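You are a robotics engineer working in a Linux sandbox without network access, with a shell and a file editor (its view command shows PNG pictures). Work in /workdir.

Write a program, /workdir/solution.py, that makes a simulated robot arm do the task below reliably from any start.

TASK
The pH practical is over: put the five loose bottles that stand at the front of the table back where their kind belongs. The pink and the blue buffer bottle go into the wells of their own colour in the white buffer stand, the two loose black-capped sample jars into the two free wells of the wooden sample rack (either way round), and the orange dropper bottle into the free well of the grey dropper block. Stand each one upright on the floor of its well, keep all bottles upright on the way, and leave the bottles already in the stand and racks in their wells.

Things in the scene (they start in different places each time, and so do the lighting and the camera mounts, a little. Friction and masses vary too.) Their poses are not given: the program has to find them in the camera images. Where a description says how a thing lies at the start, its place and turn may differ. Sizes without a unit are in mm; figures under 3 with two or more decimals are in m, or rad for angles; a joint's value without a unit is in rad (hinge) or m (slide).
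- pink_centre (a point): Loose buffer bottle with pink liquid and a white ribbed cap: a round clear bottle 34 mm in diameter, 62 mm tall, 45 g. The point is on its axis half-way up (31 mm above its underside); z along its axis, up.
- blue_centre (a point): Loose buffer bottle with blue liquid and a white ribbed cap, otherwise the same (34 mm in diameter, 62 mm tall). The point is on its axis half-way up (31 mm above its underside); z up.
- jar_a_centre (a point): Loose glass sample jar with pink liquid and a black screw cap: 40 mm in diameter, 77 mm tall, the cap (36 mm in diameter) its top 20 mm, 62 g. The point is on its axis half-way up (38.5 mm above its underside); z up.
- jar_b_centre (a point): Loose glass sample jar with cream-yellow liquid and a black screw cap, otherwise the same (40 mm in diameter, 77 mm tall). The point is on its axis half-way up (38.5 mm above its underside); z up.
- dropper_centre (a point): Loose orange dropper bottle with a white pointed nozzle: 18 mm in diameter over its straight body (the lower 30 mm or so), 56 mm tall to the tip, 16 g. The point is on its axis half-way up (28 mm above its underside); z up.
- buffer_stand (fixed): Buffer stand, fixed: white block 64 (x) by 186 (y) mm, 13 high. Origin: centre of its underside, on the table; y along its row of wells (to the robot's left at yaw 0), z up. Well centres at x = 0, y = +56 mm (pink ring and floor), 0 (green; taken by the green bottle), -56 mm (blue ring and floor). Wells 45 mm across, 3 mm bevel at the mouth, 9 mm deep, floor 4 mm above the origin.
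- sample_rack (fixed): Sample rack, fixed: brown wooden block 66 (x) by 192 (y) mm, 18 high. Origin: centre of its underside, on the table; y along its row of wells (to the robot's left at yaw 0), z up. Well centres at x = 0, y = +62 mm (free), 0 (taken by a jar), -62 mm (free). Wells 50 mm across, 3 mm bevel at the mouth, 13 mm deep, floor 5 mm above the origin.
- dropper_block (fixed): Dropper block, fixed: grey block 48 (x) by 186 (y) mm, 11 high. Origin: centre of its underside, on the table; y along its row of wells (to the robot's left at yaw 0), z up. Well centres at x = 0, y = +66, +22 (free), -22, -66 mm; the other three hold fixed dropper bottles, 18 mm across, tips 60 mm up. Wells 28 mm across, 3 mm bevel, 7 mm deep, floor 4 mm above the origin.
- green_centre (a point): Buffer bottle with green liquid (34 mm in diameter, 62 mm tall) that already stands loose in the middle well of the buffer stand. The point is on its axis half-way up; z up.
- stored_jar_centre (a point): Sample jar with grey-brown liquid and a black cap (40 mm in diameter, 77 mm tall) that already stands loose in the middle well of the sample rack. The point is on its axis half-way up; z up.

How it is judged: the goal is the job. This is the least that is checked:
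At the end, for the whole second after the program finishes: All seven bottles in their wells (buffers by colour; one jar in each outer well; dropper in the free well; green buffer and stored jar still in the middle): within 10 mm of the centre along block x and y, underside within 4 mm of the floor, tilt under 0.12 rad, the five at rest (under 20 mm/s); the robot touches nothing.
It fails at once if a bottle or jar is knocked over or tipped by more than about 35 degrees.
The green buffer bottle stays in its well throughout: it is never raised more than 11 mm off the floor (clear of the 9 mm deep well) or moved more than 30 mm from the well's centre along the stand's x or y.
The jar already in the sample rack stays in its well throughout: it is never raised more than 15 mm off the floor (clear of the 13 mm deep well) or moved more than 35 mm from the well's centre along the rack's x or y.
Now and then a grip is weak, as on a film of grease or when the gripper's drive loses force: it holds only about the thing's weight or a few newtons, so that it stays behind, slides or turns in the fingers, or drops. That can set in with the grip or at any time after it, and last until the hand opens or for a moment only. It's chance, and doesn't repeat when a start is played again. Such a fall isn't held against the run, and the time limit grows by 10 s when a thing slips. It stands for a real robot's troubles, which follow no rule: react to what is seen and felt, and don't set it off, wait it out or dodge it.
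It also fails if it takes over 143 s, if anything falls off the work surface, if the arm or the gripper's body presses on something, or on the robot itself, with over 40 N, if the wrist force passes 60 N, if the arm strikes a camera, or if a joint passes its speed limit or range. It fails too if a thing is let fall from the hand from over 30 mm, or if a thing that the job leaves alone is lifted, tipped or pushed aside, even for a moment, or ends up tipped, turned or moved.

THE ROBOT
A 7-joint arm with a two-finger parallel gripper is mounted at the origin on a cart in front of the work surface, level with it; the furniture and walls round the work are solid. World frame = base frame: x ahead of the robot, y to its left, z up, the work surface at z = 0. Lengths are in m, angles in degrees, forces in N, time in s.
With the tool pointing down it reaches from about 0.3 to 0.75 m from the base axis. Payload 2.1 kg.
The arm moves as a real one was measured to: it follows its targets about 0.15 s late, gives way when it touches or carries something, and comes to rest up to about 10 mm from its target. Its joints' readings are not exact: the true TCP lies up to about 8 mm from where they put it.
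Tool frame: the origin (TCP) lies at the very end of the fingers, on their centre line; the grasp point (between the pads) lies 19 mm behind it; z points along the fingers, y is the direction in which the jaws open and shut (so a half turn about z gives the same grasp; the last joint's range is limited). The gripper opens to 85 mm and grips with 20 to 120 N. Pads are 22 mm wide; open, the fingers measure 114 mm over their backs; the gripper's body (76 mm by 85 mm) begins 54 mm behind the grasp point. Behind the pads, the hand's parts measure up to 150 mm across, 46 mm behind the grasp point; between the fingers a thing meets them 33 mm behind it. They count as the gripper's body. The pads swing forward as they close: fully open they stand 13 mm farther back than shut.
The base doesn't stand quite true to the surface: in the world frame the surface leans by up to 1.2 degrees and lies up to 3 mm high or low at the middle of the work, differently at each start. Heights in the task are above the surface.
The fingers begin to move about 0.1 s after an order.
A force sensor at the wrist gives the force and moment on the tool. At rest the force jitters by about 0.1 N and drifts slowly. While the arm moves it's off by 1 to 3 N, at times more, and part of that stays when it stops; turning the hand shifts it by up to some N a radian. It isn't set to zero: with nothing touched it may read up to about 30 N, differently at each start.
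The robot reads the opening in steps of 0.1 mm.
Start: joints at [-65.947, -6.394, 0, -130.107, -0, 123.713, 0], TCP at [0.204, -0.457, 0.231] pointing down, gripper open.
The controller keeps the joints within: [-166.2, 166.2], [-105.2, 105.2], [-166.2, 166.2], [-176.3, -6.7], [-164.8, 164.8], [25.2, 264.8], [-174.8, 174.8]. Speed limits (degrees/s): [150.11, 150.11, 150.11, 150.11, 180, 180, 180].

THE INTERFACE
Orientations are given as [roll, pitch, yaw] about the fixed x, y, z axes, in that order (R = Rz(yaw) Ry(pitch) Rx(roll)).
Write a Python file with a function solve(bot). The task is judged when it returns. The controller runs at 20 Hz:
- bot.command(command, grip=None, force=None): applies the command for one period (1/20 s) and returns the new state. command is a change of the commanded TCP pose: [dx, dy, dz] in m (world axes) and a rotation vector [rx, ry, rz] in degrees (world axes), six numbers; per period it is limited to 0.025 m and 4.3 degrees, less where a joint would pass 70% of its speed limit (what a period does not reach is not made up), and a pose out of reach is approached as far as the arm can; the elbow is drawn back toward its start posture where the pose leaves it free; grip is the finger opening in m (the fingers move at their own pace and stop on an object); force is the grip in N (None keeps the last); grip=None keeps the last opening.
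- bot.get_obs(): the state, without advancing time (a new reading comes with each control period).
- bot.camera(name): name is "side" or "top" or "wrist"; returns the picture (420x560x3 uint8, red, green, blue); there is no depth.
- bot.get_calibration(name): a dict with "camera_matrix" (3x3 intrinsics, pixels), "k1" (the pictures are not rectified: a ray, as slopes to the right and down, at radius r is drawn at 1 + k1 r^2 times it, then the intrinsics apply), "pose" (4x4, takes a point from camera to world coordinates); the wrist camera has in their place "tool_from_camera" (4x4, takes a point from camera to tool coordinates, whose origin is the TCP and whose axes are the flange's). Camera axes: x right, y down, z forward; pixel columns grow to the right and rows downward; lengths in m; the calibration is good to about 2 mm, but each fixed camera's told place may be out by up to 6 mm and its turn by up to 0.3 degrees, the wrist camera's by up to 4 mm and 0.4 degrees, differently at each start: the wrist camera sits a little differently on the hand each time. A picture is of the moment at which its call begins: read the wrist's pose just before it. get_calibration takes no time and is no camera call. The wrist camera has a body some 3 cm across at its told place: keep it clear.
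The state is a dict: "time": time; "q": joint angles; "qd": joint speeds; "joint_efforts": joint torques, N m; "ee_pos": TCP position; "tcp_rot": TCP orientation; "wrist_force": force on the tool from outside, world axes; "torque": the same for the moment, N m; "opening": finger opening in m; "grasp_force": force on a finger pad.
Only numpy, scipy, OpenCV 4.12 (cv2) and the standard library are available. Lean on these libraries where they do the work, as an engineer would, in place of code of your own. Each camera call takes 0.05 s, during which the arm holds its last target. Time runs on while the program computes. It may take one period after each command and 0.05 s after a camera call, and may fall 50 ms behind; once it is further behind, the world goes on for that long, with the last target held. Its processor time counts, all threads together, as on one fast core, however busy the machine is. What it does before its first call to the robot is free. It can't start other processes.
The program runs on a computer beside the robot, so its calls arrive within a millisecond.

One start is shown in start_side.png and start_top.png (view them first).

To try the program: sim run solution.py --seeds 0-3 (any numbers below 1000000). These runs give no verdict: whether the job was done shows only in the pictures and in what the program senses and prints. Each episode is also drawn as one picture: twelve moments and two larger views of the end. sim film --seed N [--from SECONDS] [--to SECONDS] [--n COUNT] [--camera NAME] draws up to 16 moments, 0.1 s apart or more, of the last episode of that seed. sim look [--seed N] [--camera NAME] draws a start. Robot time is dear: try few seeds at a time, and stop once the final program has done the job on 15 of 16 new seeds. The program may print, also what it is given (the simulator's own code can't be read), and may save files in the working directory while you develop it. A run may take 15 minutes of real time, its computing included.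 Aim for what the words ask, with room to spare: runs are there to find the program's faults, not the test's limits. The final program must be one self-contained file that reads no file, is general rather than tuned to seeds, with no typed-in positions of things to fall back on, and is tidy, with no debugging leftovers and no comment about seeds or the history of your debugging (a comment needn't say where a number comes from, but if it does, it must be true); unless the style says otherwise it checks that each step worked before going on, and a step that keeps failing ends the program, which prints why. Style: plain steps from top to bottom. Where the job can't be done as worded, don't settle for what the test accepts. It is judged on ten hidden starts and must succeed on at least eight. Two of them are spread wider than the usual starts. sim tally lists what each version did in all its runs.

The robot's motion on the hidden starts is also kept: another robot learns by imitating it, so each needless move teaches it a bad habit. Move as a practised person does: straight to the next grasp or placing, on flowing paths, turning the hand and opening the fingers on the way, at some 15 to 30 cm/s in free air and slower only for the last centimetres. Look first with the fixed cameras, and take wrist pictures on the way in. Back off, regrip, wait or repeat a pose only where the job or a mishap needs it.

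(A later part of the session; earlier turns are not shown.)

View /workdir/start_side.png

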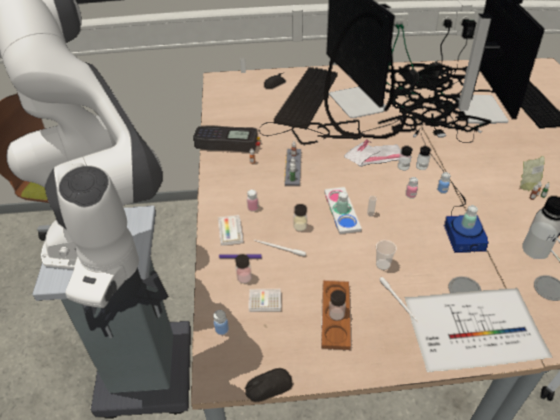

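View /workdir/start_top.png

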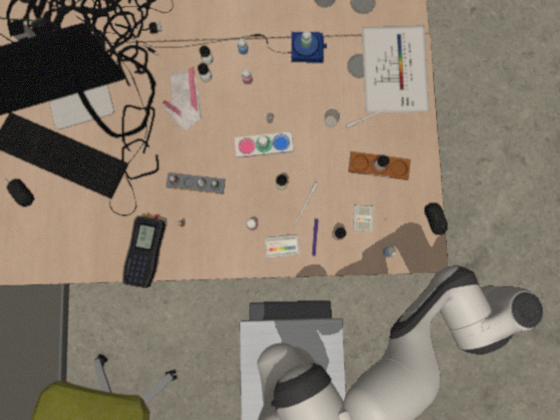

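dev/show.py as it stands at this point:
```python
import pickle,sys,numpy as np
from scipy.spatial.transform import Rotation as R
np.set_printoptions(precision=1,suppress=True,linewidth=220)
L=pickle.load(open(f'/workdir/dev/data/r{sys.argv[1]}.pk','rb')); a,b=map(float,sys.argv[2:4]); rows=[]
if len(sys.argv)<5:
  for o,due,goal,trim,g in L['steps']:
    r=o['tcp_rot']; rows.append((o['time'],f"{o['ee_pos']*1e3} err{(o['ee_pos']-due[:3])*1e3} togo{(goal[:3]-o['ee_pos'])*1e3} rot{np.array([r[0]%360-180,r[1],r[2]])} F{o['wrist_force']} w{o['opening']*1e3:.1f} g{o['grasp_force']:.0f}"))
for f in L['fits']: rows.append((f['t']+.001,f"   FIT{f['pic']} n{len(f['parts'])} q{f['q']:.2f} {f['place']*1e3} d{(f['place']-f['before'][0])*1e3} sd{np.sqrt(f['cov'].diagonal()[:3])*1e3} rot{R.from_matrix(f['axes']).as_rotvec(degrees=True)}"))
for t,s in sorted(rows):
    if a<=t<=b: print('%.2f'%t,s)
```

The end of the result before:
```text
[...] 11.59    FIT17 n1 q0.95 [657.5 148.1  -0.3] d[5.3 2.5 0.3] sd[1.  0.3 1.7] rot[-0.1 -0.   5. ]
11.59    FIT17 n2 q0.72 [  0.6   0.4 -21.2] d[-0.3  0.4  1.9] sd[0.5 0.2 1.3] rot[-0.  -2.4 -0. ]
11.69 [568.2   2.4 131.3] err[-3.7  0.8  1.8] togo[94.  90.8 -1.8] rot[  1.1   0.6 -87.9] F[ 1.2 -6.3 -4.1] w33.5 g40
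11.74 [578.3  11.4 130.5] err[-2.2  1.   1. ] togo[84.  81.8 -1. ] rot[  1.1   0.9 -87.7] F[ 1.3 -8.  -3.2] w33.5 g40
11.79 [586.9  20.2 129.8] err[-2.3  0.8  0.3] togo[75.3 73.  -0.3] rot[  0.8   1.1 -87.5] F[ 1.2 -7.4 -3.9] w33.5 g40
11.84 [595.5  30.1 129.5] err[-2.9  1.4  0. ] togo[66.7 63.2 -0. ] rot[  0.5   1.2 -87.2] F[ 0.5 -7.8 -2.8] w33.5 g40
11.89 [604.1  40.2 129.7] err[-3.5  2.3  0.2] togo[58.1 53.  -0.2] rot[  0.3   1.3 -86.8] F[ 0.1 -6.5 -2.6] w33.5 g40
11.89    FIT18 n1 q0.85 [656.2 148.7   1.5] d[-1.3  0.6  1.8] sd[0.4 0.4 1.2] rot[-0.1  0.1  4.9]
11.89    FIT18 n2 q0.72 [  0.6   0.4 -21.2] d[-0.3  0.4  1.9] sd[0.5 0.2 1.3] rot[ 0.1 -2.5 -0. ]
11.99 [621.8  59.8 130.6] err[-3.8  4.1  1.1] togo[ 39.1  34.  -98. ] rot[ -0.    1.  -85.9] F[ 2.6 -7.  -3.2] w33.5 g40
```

View /workdir/pics/film_27_1.png

```bash
cd /workdir/dev; python3 show.py 1 12 26 f; python3 show.py 1 22.3 23.8 | cut -c1-170; which gcc cc g++
cat > model.py <<'E'
import pickle,numpy as np
from scipy.spatial.transform import Rotation as R
DH=[(0,.333,0),(0,0,-90),(0,.316,90),(.0825,0,90),(-.0825,.384,-90),(0,0,90),(.088,0,90)]
MS=[4.97,.647,3.229,3.588,1.226,1.667,.7355,1.3]
CM=np.array([[.004,.002,-.048],[-.003,-.029,.003],[.0275,.039,-.0665],[-.053,.104,.027],[-.012,.041,-.038],[.06,-.014,-.01],[.01,-.004,.06],[0,0,.17]])
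def kin(q):
    T=np.eye(4);A=[]
    for (a,d,al),t in zip(DH,q):
        ca,sa=np.cos(np.radians(al)),np.sin(np.radians(al));c,s=np.cos(t),np.sin(t)
        T=T@np.array([[c,-s,0,a],[s*ca,c*ca,-sa,-sa*d],[s*sa,c*sa,ca,ca*d],[0,0,0,1]]);A.append(T)
    A=np.array(A);p=T[:3,3]+T[:3,2]*.2804;z=A[:,:3,2];o=A[:,:3,3]
    return p,T[:3,:3],np.c_[np.cross(z,p-o),z].T,A
def mass(A):
    M=np.zeros((7,7));z=A[:,:3,2];o=A[:,:3,3]
    for i in range(8):
        k=min(i,6);c=A[k,:3,:3]@CM[i]+o[k];J=np.cross(z,c-o);J[k+1:]=0;W=z.copy();W[k+1:]=0
        M+=MS[i]*J@J.T+W@W.T*MS[i]*.004
    return M
Q0=np.radians([-65.947,-6.394,0,-130.107,0,123.713,0])
def ik(q,p,Rm):
    for _ in range(2):
        pp,RR,J,_=kin(q);e=np.r_[p-pp,R.from_matrix(Rm@RR.T).as_rotvec()];Ji=np.linalg.pinv(J)
        n=np.zeros(7);n[2]=-.1*q[2];q=q+Ji@e+(np.eye(7)-Ji@J)@n
    return q
def gains(x,J,M):
    x=np.exp(x)
    return np.diag(x[:7])+J.T@np.diag(np.repeat(x[21:23],3))@J, np.diag(x[7:14])+J.T@np.diag(np.repeat(x[23:25],3))@J, x[14:21], M*x[27]+np.eye(7)*x[25], x[26]
X0=np.log([40,30,50,25,35,25,10,4,6,5,5,3,2,1,.5,.5,.5,.5,.5,.5,.2,400,15,37,2,.1,.02,1])
def adv(q,v,q0,q1,G,n=4,dt=.0125):
    K,D,f,M,e=G
    for i in range(n):
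        u=q0+(q1-q0)*(i+1)/n
        v=np.linalg.solve(M+dt*(D+np.diag(f/np.sqrt(v*v+e*e)))+dt*dt*K*.5,M@v+dt*K@(u-q)); q=q+dt*v
    return q,v
if __name__=='__main__':
    from scipy.optimize import least_squares
    np.set_printoptions(precision=2,suppress=True,linewidth=200)
    L=pickle.load(open('data/tour1.pk','rb'))['log'][:330]; S=[];qc=Q0;t=L[0][1]['time']-.05
    for c,o in L:
        qn=ik(qc,c[:3],R.from_euler('xyz',[180,0,c[3]],degrees=True).as_matrix());p,RR,J,A=kin(np.radians(o['q']))
        S.append((round((o['time']-t)/.05),qc,qn,J,mass(A),p,RR));qc=qn;t=o['time']
    def res(x):
        q=Q0.copy();v=q*0;out=[]
        for (n,a,b,J,M,p,RR),(c,o) in zip(S,L):
            G=gains(x,J,M)
            for k in range(n-1): q,v=adv(q,v,a,a,G)
            q,v=adv(q,v,a,b,G); out.append(J@(q-np.radians(o['q']))*[1,1,1,.2,.2,.2]*1e3)
        return np.r_[np.ravel(out),(x-X0)*3]
    print(res(X0)[:-28].reshape(-1,6).std(0))
    r=least_squares(res,X0,max_nfev=10);print(np.exp(r.x),r.fun[:-28].reshape(-1,6).std(0));np.save('x.npy',r.x)
E
time OMP_NUM_THREADS=1 python3 model.py
```

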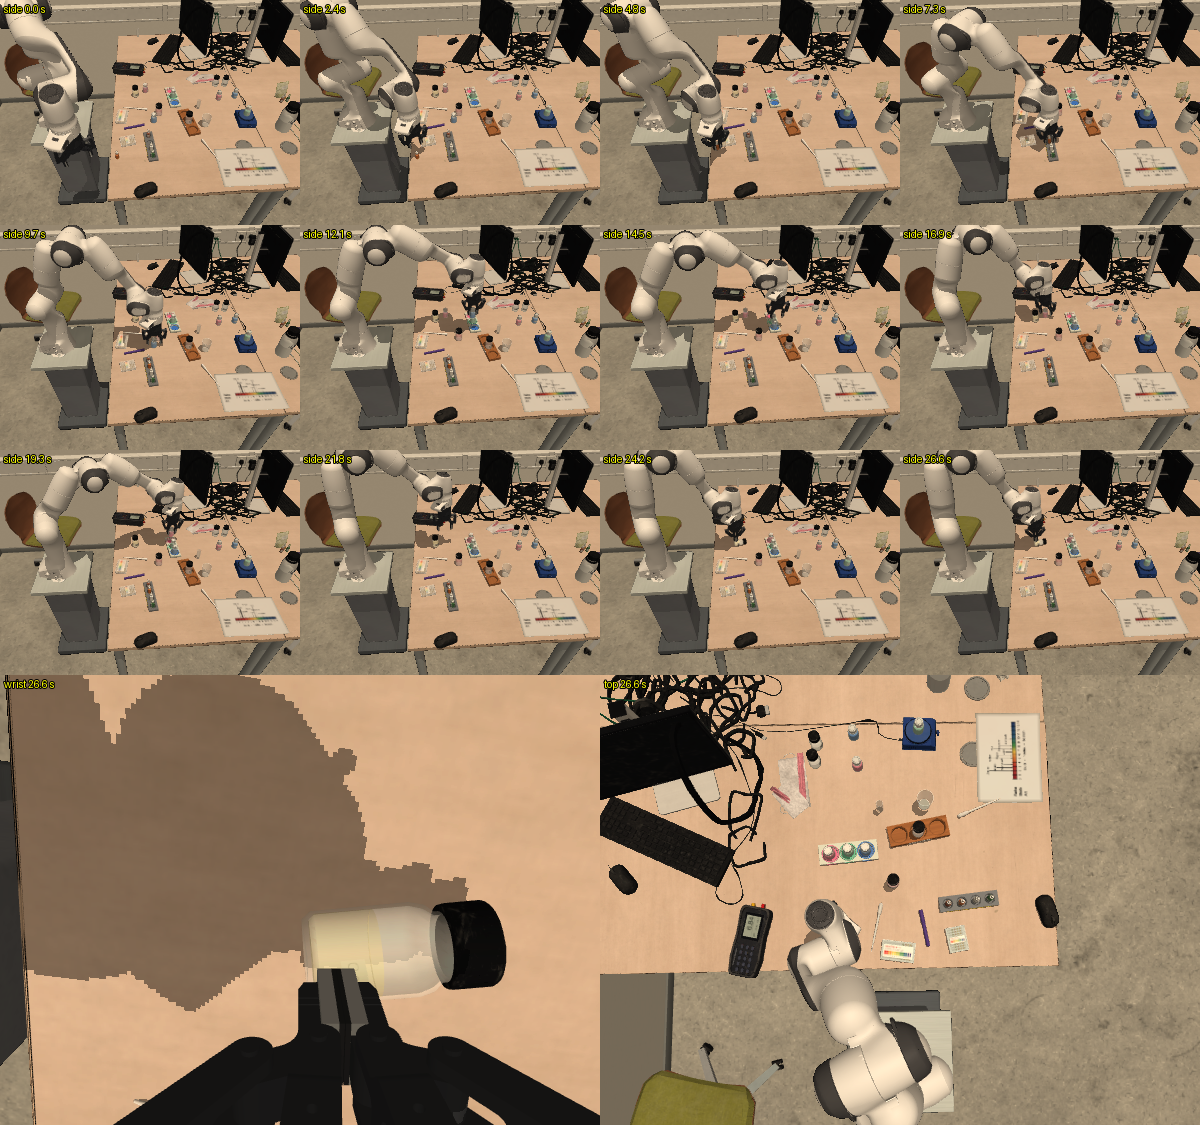

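```text
12.19    FIT19 n1 q0.78 [655.8 149.2   2.9] d[-0.4  0.5  1.4] sd[0.2 0.7 1. ] rot[0.  0.2 4.8]
12.19    FIT19 n2 q0.72 [  0.5   0.4 -21. ] d[-0.4  0.4  2.1] sd[0.5 0.2 1.4] rot[ 0.  -2.6 -0. ]
12.49    FIT20 n1 q0.79 [655.4 149.4   4.2] d[-0.4  0.2  1.4] sd[0.2 1.  0.7] rot[0.2 0.3 4.8]
12.49    FIT20 n2 q0.51 [  0.2   0.3 -21.6] d[-0.6  0.3  1.5] sd[0.6 0.3 1.4] rot[-0.1 -1.6 -0. ]
13.89    FIT21 n2 q0.00 [658.6  92.7   1.4] d[0. 0. 0.] sd[3. 3. 2.] rot[0. 0. 0.]
14.94    FIT22 n2 q0.66 [487.9 224.7   2.9] d[ 4.9 10.6  2.3] sd[0.7 0.2 1.8] rot[-0.4  0.4 -0. ]
15.24    FIT23 n2 q0.75 [487.1 224.1   0.9] d[-0.8 -0.5 -2. ] sd[0.4 0.2 1.1] rot[-0.6  1.1  0. ]
15.54    FIT24 n2 q0.78 [487.3 223.5   0.2] d[ 0.1 -0.7 -0.7] sd[0.2 0.4 0.9] rot[-0.6  0.8 -0. ]
15.84    FIT25 n2 q0.78 [486.9 223.7  -0.4] d[-0.3  0.2 -0.5] sd[0.2 0.3 0.7] rot[-0.7  0.7 -0. ]
17.94    FIT26 n1 q0.95 [655.1 151.3   4. ] d[-0.3  1.9 -0.3] sd[2.2 1.6 4.7] rot[-0.   0.   4.9]
17.94    FIT26 n2 q0.78 [  0.3   0.4 -20.6] d[0.1 0.4 2.1] sd[0.4 0.2 1.2] rot[-0.  -2.6 -0. ]
18.29    FIT27 n1 q0.89 [656.4 149.6   2. ] d[ 1.3 -1.7 -2. ] sd[1.5 0.8 3.9] rot[-0.1 -0.   4.7]
18.29    FIT27 n2 q0.73 [  0.2   0.3 -20.5] d[-0.   0.3  2.2] sd[0.4 0.2 1.3] rot[-0.  -2.6 -0. ]
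18.59    FIT28 n1 q0.89 [654.9 150.2   4. ] d[-1.5  0.6  2. ] sd[0.5 0.4 1.4] rot[-0.2  0.   4.7]
18.59    FIT28 n2 q0.77 [  0.1   0.3 -20. ] d[-0.2  0.3  2.7] sd[0.4 0.2 1.2] rot[ 0.1 -3.  -0. ]
18.89    FIT29 n1 q0.85 [654.9 150.5   4.3] d[0.  0.3 0.3] sd[0.4 0.3 1.3] rot[-0.3 -0.   4.6]
18.89    FIT29 n2 q0.57 [  0.1   0.3 -20.4] d[-0.2  0.3  2.3] sd[0.5 0.2 1.5] rot[ 0.  -2.6 -0. ]
19.19    FIT30 n1 q0.86 [654.5 150.8   4.6] d[-0.5  0.3  0.3] sd[0.3 0.3 1. ] rot[-0.4 -0.   4.6]
19.19    FIT30 n2 q0.00 [  0.3   0.  -22.7] d[0. 0. 0.] sd[2.  0.5 3. ] rot[0. 0. 0.]
20.39    FIT31 n2 q0.00 [648.9 207.8   5. ] d[0. 0. 0.] sd[3. 3. 2.] rot[0. 0. 0.]
21.54    FIT32 n2 q0.76 [424.3 188.3   7.3] d[0.5 7.3 6.9] sd[0.9 0.7 2. ] rot[-0.2 -0.4  0. ]
21.84    FIT33 n2 q0.67 [423.6 186.8   4.9] d[-0.7 -1.6 -2.4] sd[0.3 0.4 1.4] rot[ 0.4 -0.6 -0. ]
22.14    FIT34 n2 q0.61 [424.1 186.7   1.7] d[ 0.5 -0.1 -3.3] sd[0.3 0.4 0.8] rot[ 0.5 -0.6 -0. ]
22.44    FIT35 n2 q0.62 [424.3 186.5   1.3] d[ 0.2 -0.2 -0.4] sd[0.3 0.3 0.6] rot[ 0.4 -0.5 -0. ]
22.34 [422.3 185.7 104.1] err[-1.4 -1.1 17.9] togo[  1.8   1.  -67.4] rot[  1.    0.1 -82. ] F[ 1.  -7.1  0.2] w68.0 g0
22.39 [415.4 182.8  96.6] err[-8.3 -4.  16.6] togo[  8.7   3.9 -59.9] rot[  0.3  -0.  -82. ] F[ 0.5 -7.  -1.6] w68.0 g0
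22.44 [409.7 180.5  86.5] err[-14.1  -6.2  13.2] togo[ 14.4   6.2 -49.9] rot[ -0.1  -0.1 -82. ] F[ 0.6 -7.8 -1.8] w68.0 g0
22.44    FIT35 n2 q0.62 [424.3 186.5   1.3] d[ 0.2 -0.2 -0.4] sd[0.3 0.3 0.6] rot[ 0.4 -0.5 -0. ]
22.54 [414.9 183.5  70. ] err[-9.1 -3.2  9.7] togo[  9.2   3.2 -33.7] rot[  1.2   0.4 -82. ] F[ 5.4 -7.  11.4] w68.0 g7
22.59 [420.3 186.1  65.8] err[-3.8 -0.6 11.2] togo[  3.8   0.6 -29.5] rot[  1.7   0.6 -82. ] F[ 2.6 -5.8 -0.3] w68.0 g0
22.64 [420.4 186.6  57.9] err[-3.7 -0.1  8.3] togo[  3.7   0.1 -21.6] rot[  1.2   0.6 -82. ] F[ 0.6 -8.2 -1.2] w68.0 g0
22.69 [419.2 186.5  48.5] err[-4.9 -0.2  3.2] togo[  4.9   0.2 -12.2] rot[  0.5   0.4 -82. ] F[ 1.5 -8.2 -1.9] w68.0 g0
22.74 [417.5 186.1  38.8] err[-6.6 -0.6 -2.8] togo[ 6.6  0.6 -2.5] rot[ -0.4   0.3 -82. ] F[ 2.2 -7.8 -5.3] w68.0 g1
22.79 [418.8 187.1  35.1] err[-5.3  0.4 -3.7] togo[ 5.3 -0.4  1.1] rot[ -0.7   0.2 -82. ] F[-3.  -7.8 17.7] w68.1 g11
22.84 [423.2 189.1  37.3] err[-0.9  2.4  0.2] togo[ 0.9 -2.4 -1. ] rot[ -0.3   0.3 -82. ] F[ 2.1 -5.9 -1. ] w68.0 g0
22.89 [424.4 189.4  36.6] err[0.3 2.7 0.3] togo[-0.3 -2.7 -0.3] rot[ -0.3   0.4 -82.1] F[ 0.7 -6.6  2.9] w68.0 g3
22.94 [424.9 189.   36.2] err[ 0.7  2.3 -0. ] togo[-0.7 -2.3  0. ] rot[ -0.3   0.4 -82.1] F[-0.9 -7.2 10.6] w68.0 g6
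22.99 [425.1 188.5  36.2] err[ 1.   1.8 -0. ] togo[-1.  -1.8  0. ] rot[ -0.3   0.3 -82.2] F[-1.  -7.5 10.1] w68.0 g7
23.04 [425.2 188.2  36.2] err[ 1.1  1.5 -0. ] togo[-1.1 -1.5  0. ] rot[ -0.3   0.3 -82.2] F[-1.3 -7.5 10.4] w68.0 g7
23.09 [425.2 188.   36.2] err[ 1.1  1.3 -0.1] togo[-1.1 -1.3  0.1] rot[ -0.3   0.3 -82.2] F[-1.6 -7.4 11.1] w68.0 g7
23.14 [425.2 188.1  36.2] err[ 1.1  1.4 -0.1] togo[-1.1 -1.4  0.1] rot[ -0.3   0.3 -82.2] F[-1.3 -7.5 11.5] w68.0 g7
23.19 [425.8 188.6  37.4] err[1.7 1.9 1.1] togo[-1.7 -1.9 -1.1] rot[ -0.1   0.3 -82.2] F[-2.6 -8.2 21.8] w62.4 g13
23.24 [426.6 189.5  39.4] err[2.5 2.8 3.1] togo[-2.5 -2.8 -3.1] rot[  0.1   0.4 -82.1] F[-1.8 -7.6 16. ] w55.1 g9
23.29 [426.9 189.8  40.6] err[2.8 3.1 4.3] togo[-2.8 -3.1 -4.3] rot[  0.3   0.4 -82. ] F[-2.8 -7.8 21.3] w47.6 g12
23.34 [427.1 189.9  41.7] err[2.9 3.2 5.5] togo[-2.9 -3.2 -5.5] rot[  0.4   0.3 -81.9] F[-3.2 -7.8 21.6] w40.0 g12
23.39 [426.8 189.5  42.4] err[2.7 2.8 6.2] togo[-2.7 -2.8 -6.2] rot[  0.5   0.3 -81.8] F[-3.4 -7.9 24. ] w32.3 g14
23.44 [426.6 188.8  42.9] err[2.5 2.1 6.6] togo[-2.5 -2.1 -6.6] rot[  0.5   0.3 -81.8] F[-3.5 -8.  25.6] w24.9 g15
23.49 [426.3 188.1  43.2] err[2.2 1.4 6.9] togo[-2.2 -1.4 -6.9] rot[  0.5   0.2 -81.8] F[-3.6 -8.4 26.4] w17.3 g15
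23.54 [426.  187.5  43.3] err[1.9 0.8 7. ] togo[-1.9 -0.8 -7. ] rot[  0.5   0.2 -81.8] F[-3.8 -7.9 27.4] w9.8 g15
23.59 [425.9 187.1  43.2] err[1.8 0.5 7. ] togo[-1.8 -0.5 -7. ] rot[  0.5   0.2 -81.8] F[-2.8 -7.7 25.5] w2.4 g15
23.64 [425.7 187.   43.1] err[1.6 0.3 6.9] togo[-1.6 -0.3 -6.9] rot[  0.5   0.2 -81.9] F[-2.8 -7.8 26.9] w0.3 g15
23.69 [425.7 187.1  43.1] err[1.6 0.4 6.9] togo[-1.6 -0.4 -6.9] rot[  0.5   0.2 -81.8] F[-2.4 -7.6 26.2] w0.3 g15
23.74 [425.6 187.2  43.1] err[1.5 0.5 6.8] togo[-1.5 -0.5 -6.8] rot[  0.5   0.2 -81.8] F[-2.  -7.7 25.7] w0.3 g15
23.79 [425.5 187.4  43.1] err[1.4 0.7 6.8] togo[-1.4 -0.7 -6.8] rot[  0.5   0.2 -81.8] F[-1.6 -7.5 25.4] w0.3 g14
[3.7  3.52 2.45 2.17 2.52 1.92]
[34.71 25.04 87.67 12.42 34.52 29.84 30.28  7.71  3.86 16.    4.39  7.95  4.9   4.23  0.35  0.61  0.63  0.19  0.67  0.95  0.93 91.54  1.68  2.15  1.3   0.36  0.01  0.28] [1.23 1.59 1.   1.39 0.85 0.7 ]
which: no gcc in (/usr/local/sbin:/usr/local/bin:/usr/sbin:/usr/bin:/sbin:/bin)
which: no cc in (/usr/local/sbin:/usr/local/bin:/usr/sbin:/usr/bin:/sbin:/bin)
which: no g++ in (/usr/local/sbin:/usr/local/bin:/usr/sbin:/usr/bin:/sbin:/bin)

real	0m18.881s
user	0m18.777s
sys	0m0.080s
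```

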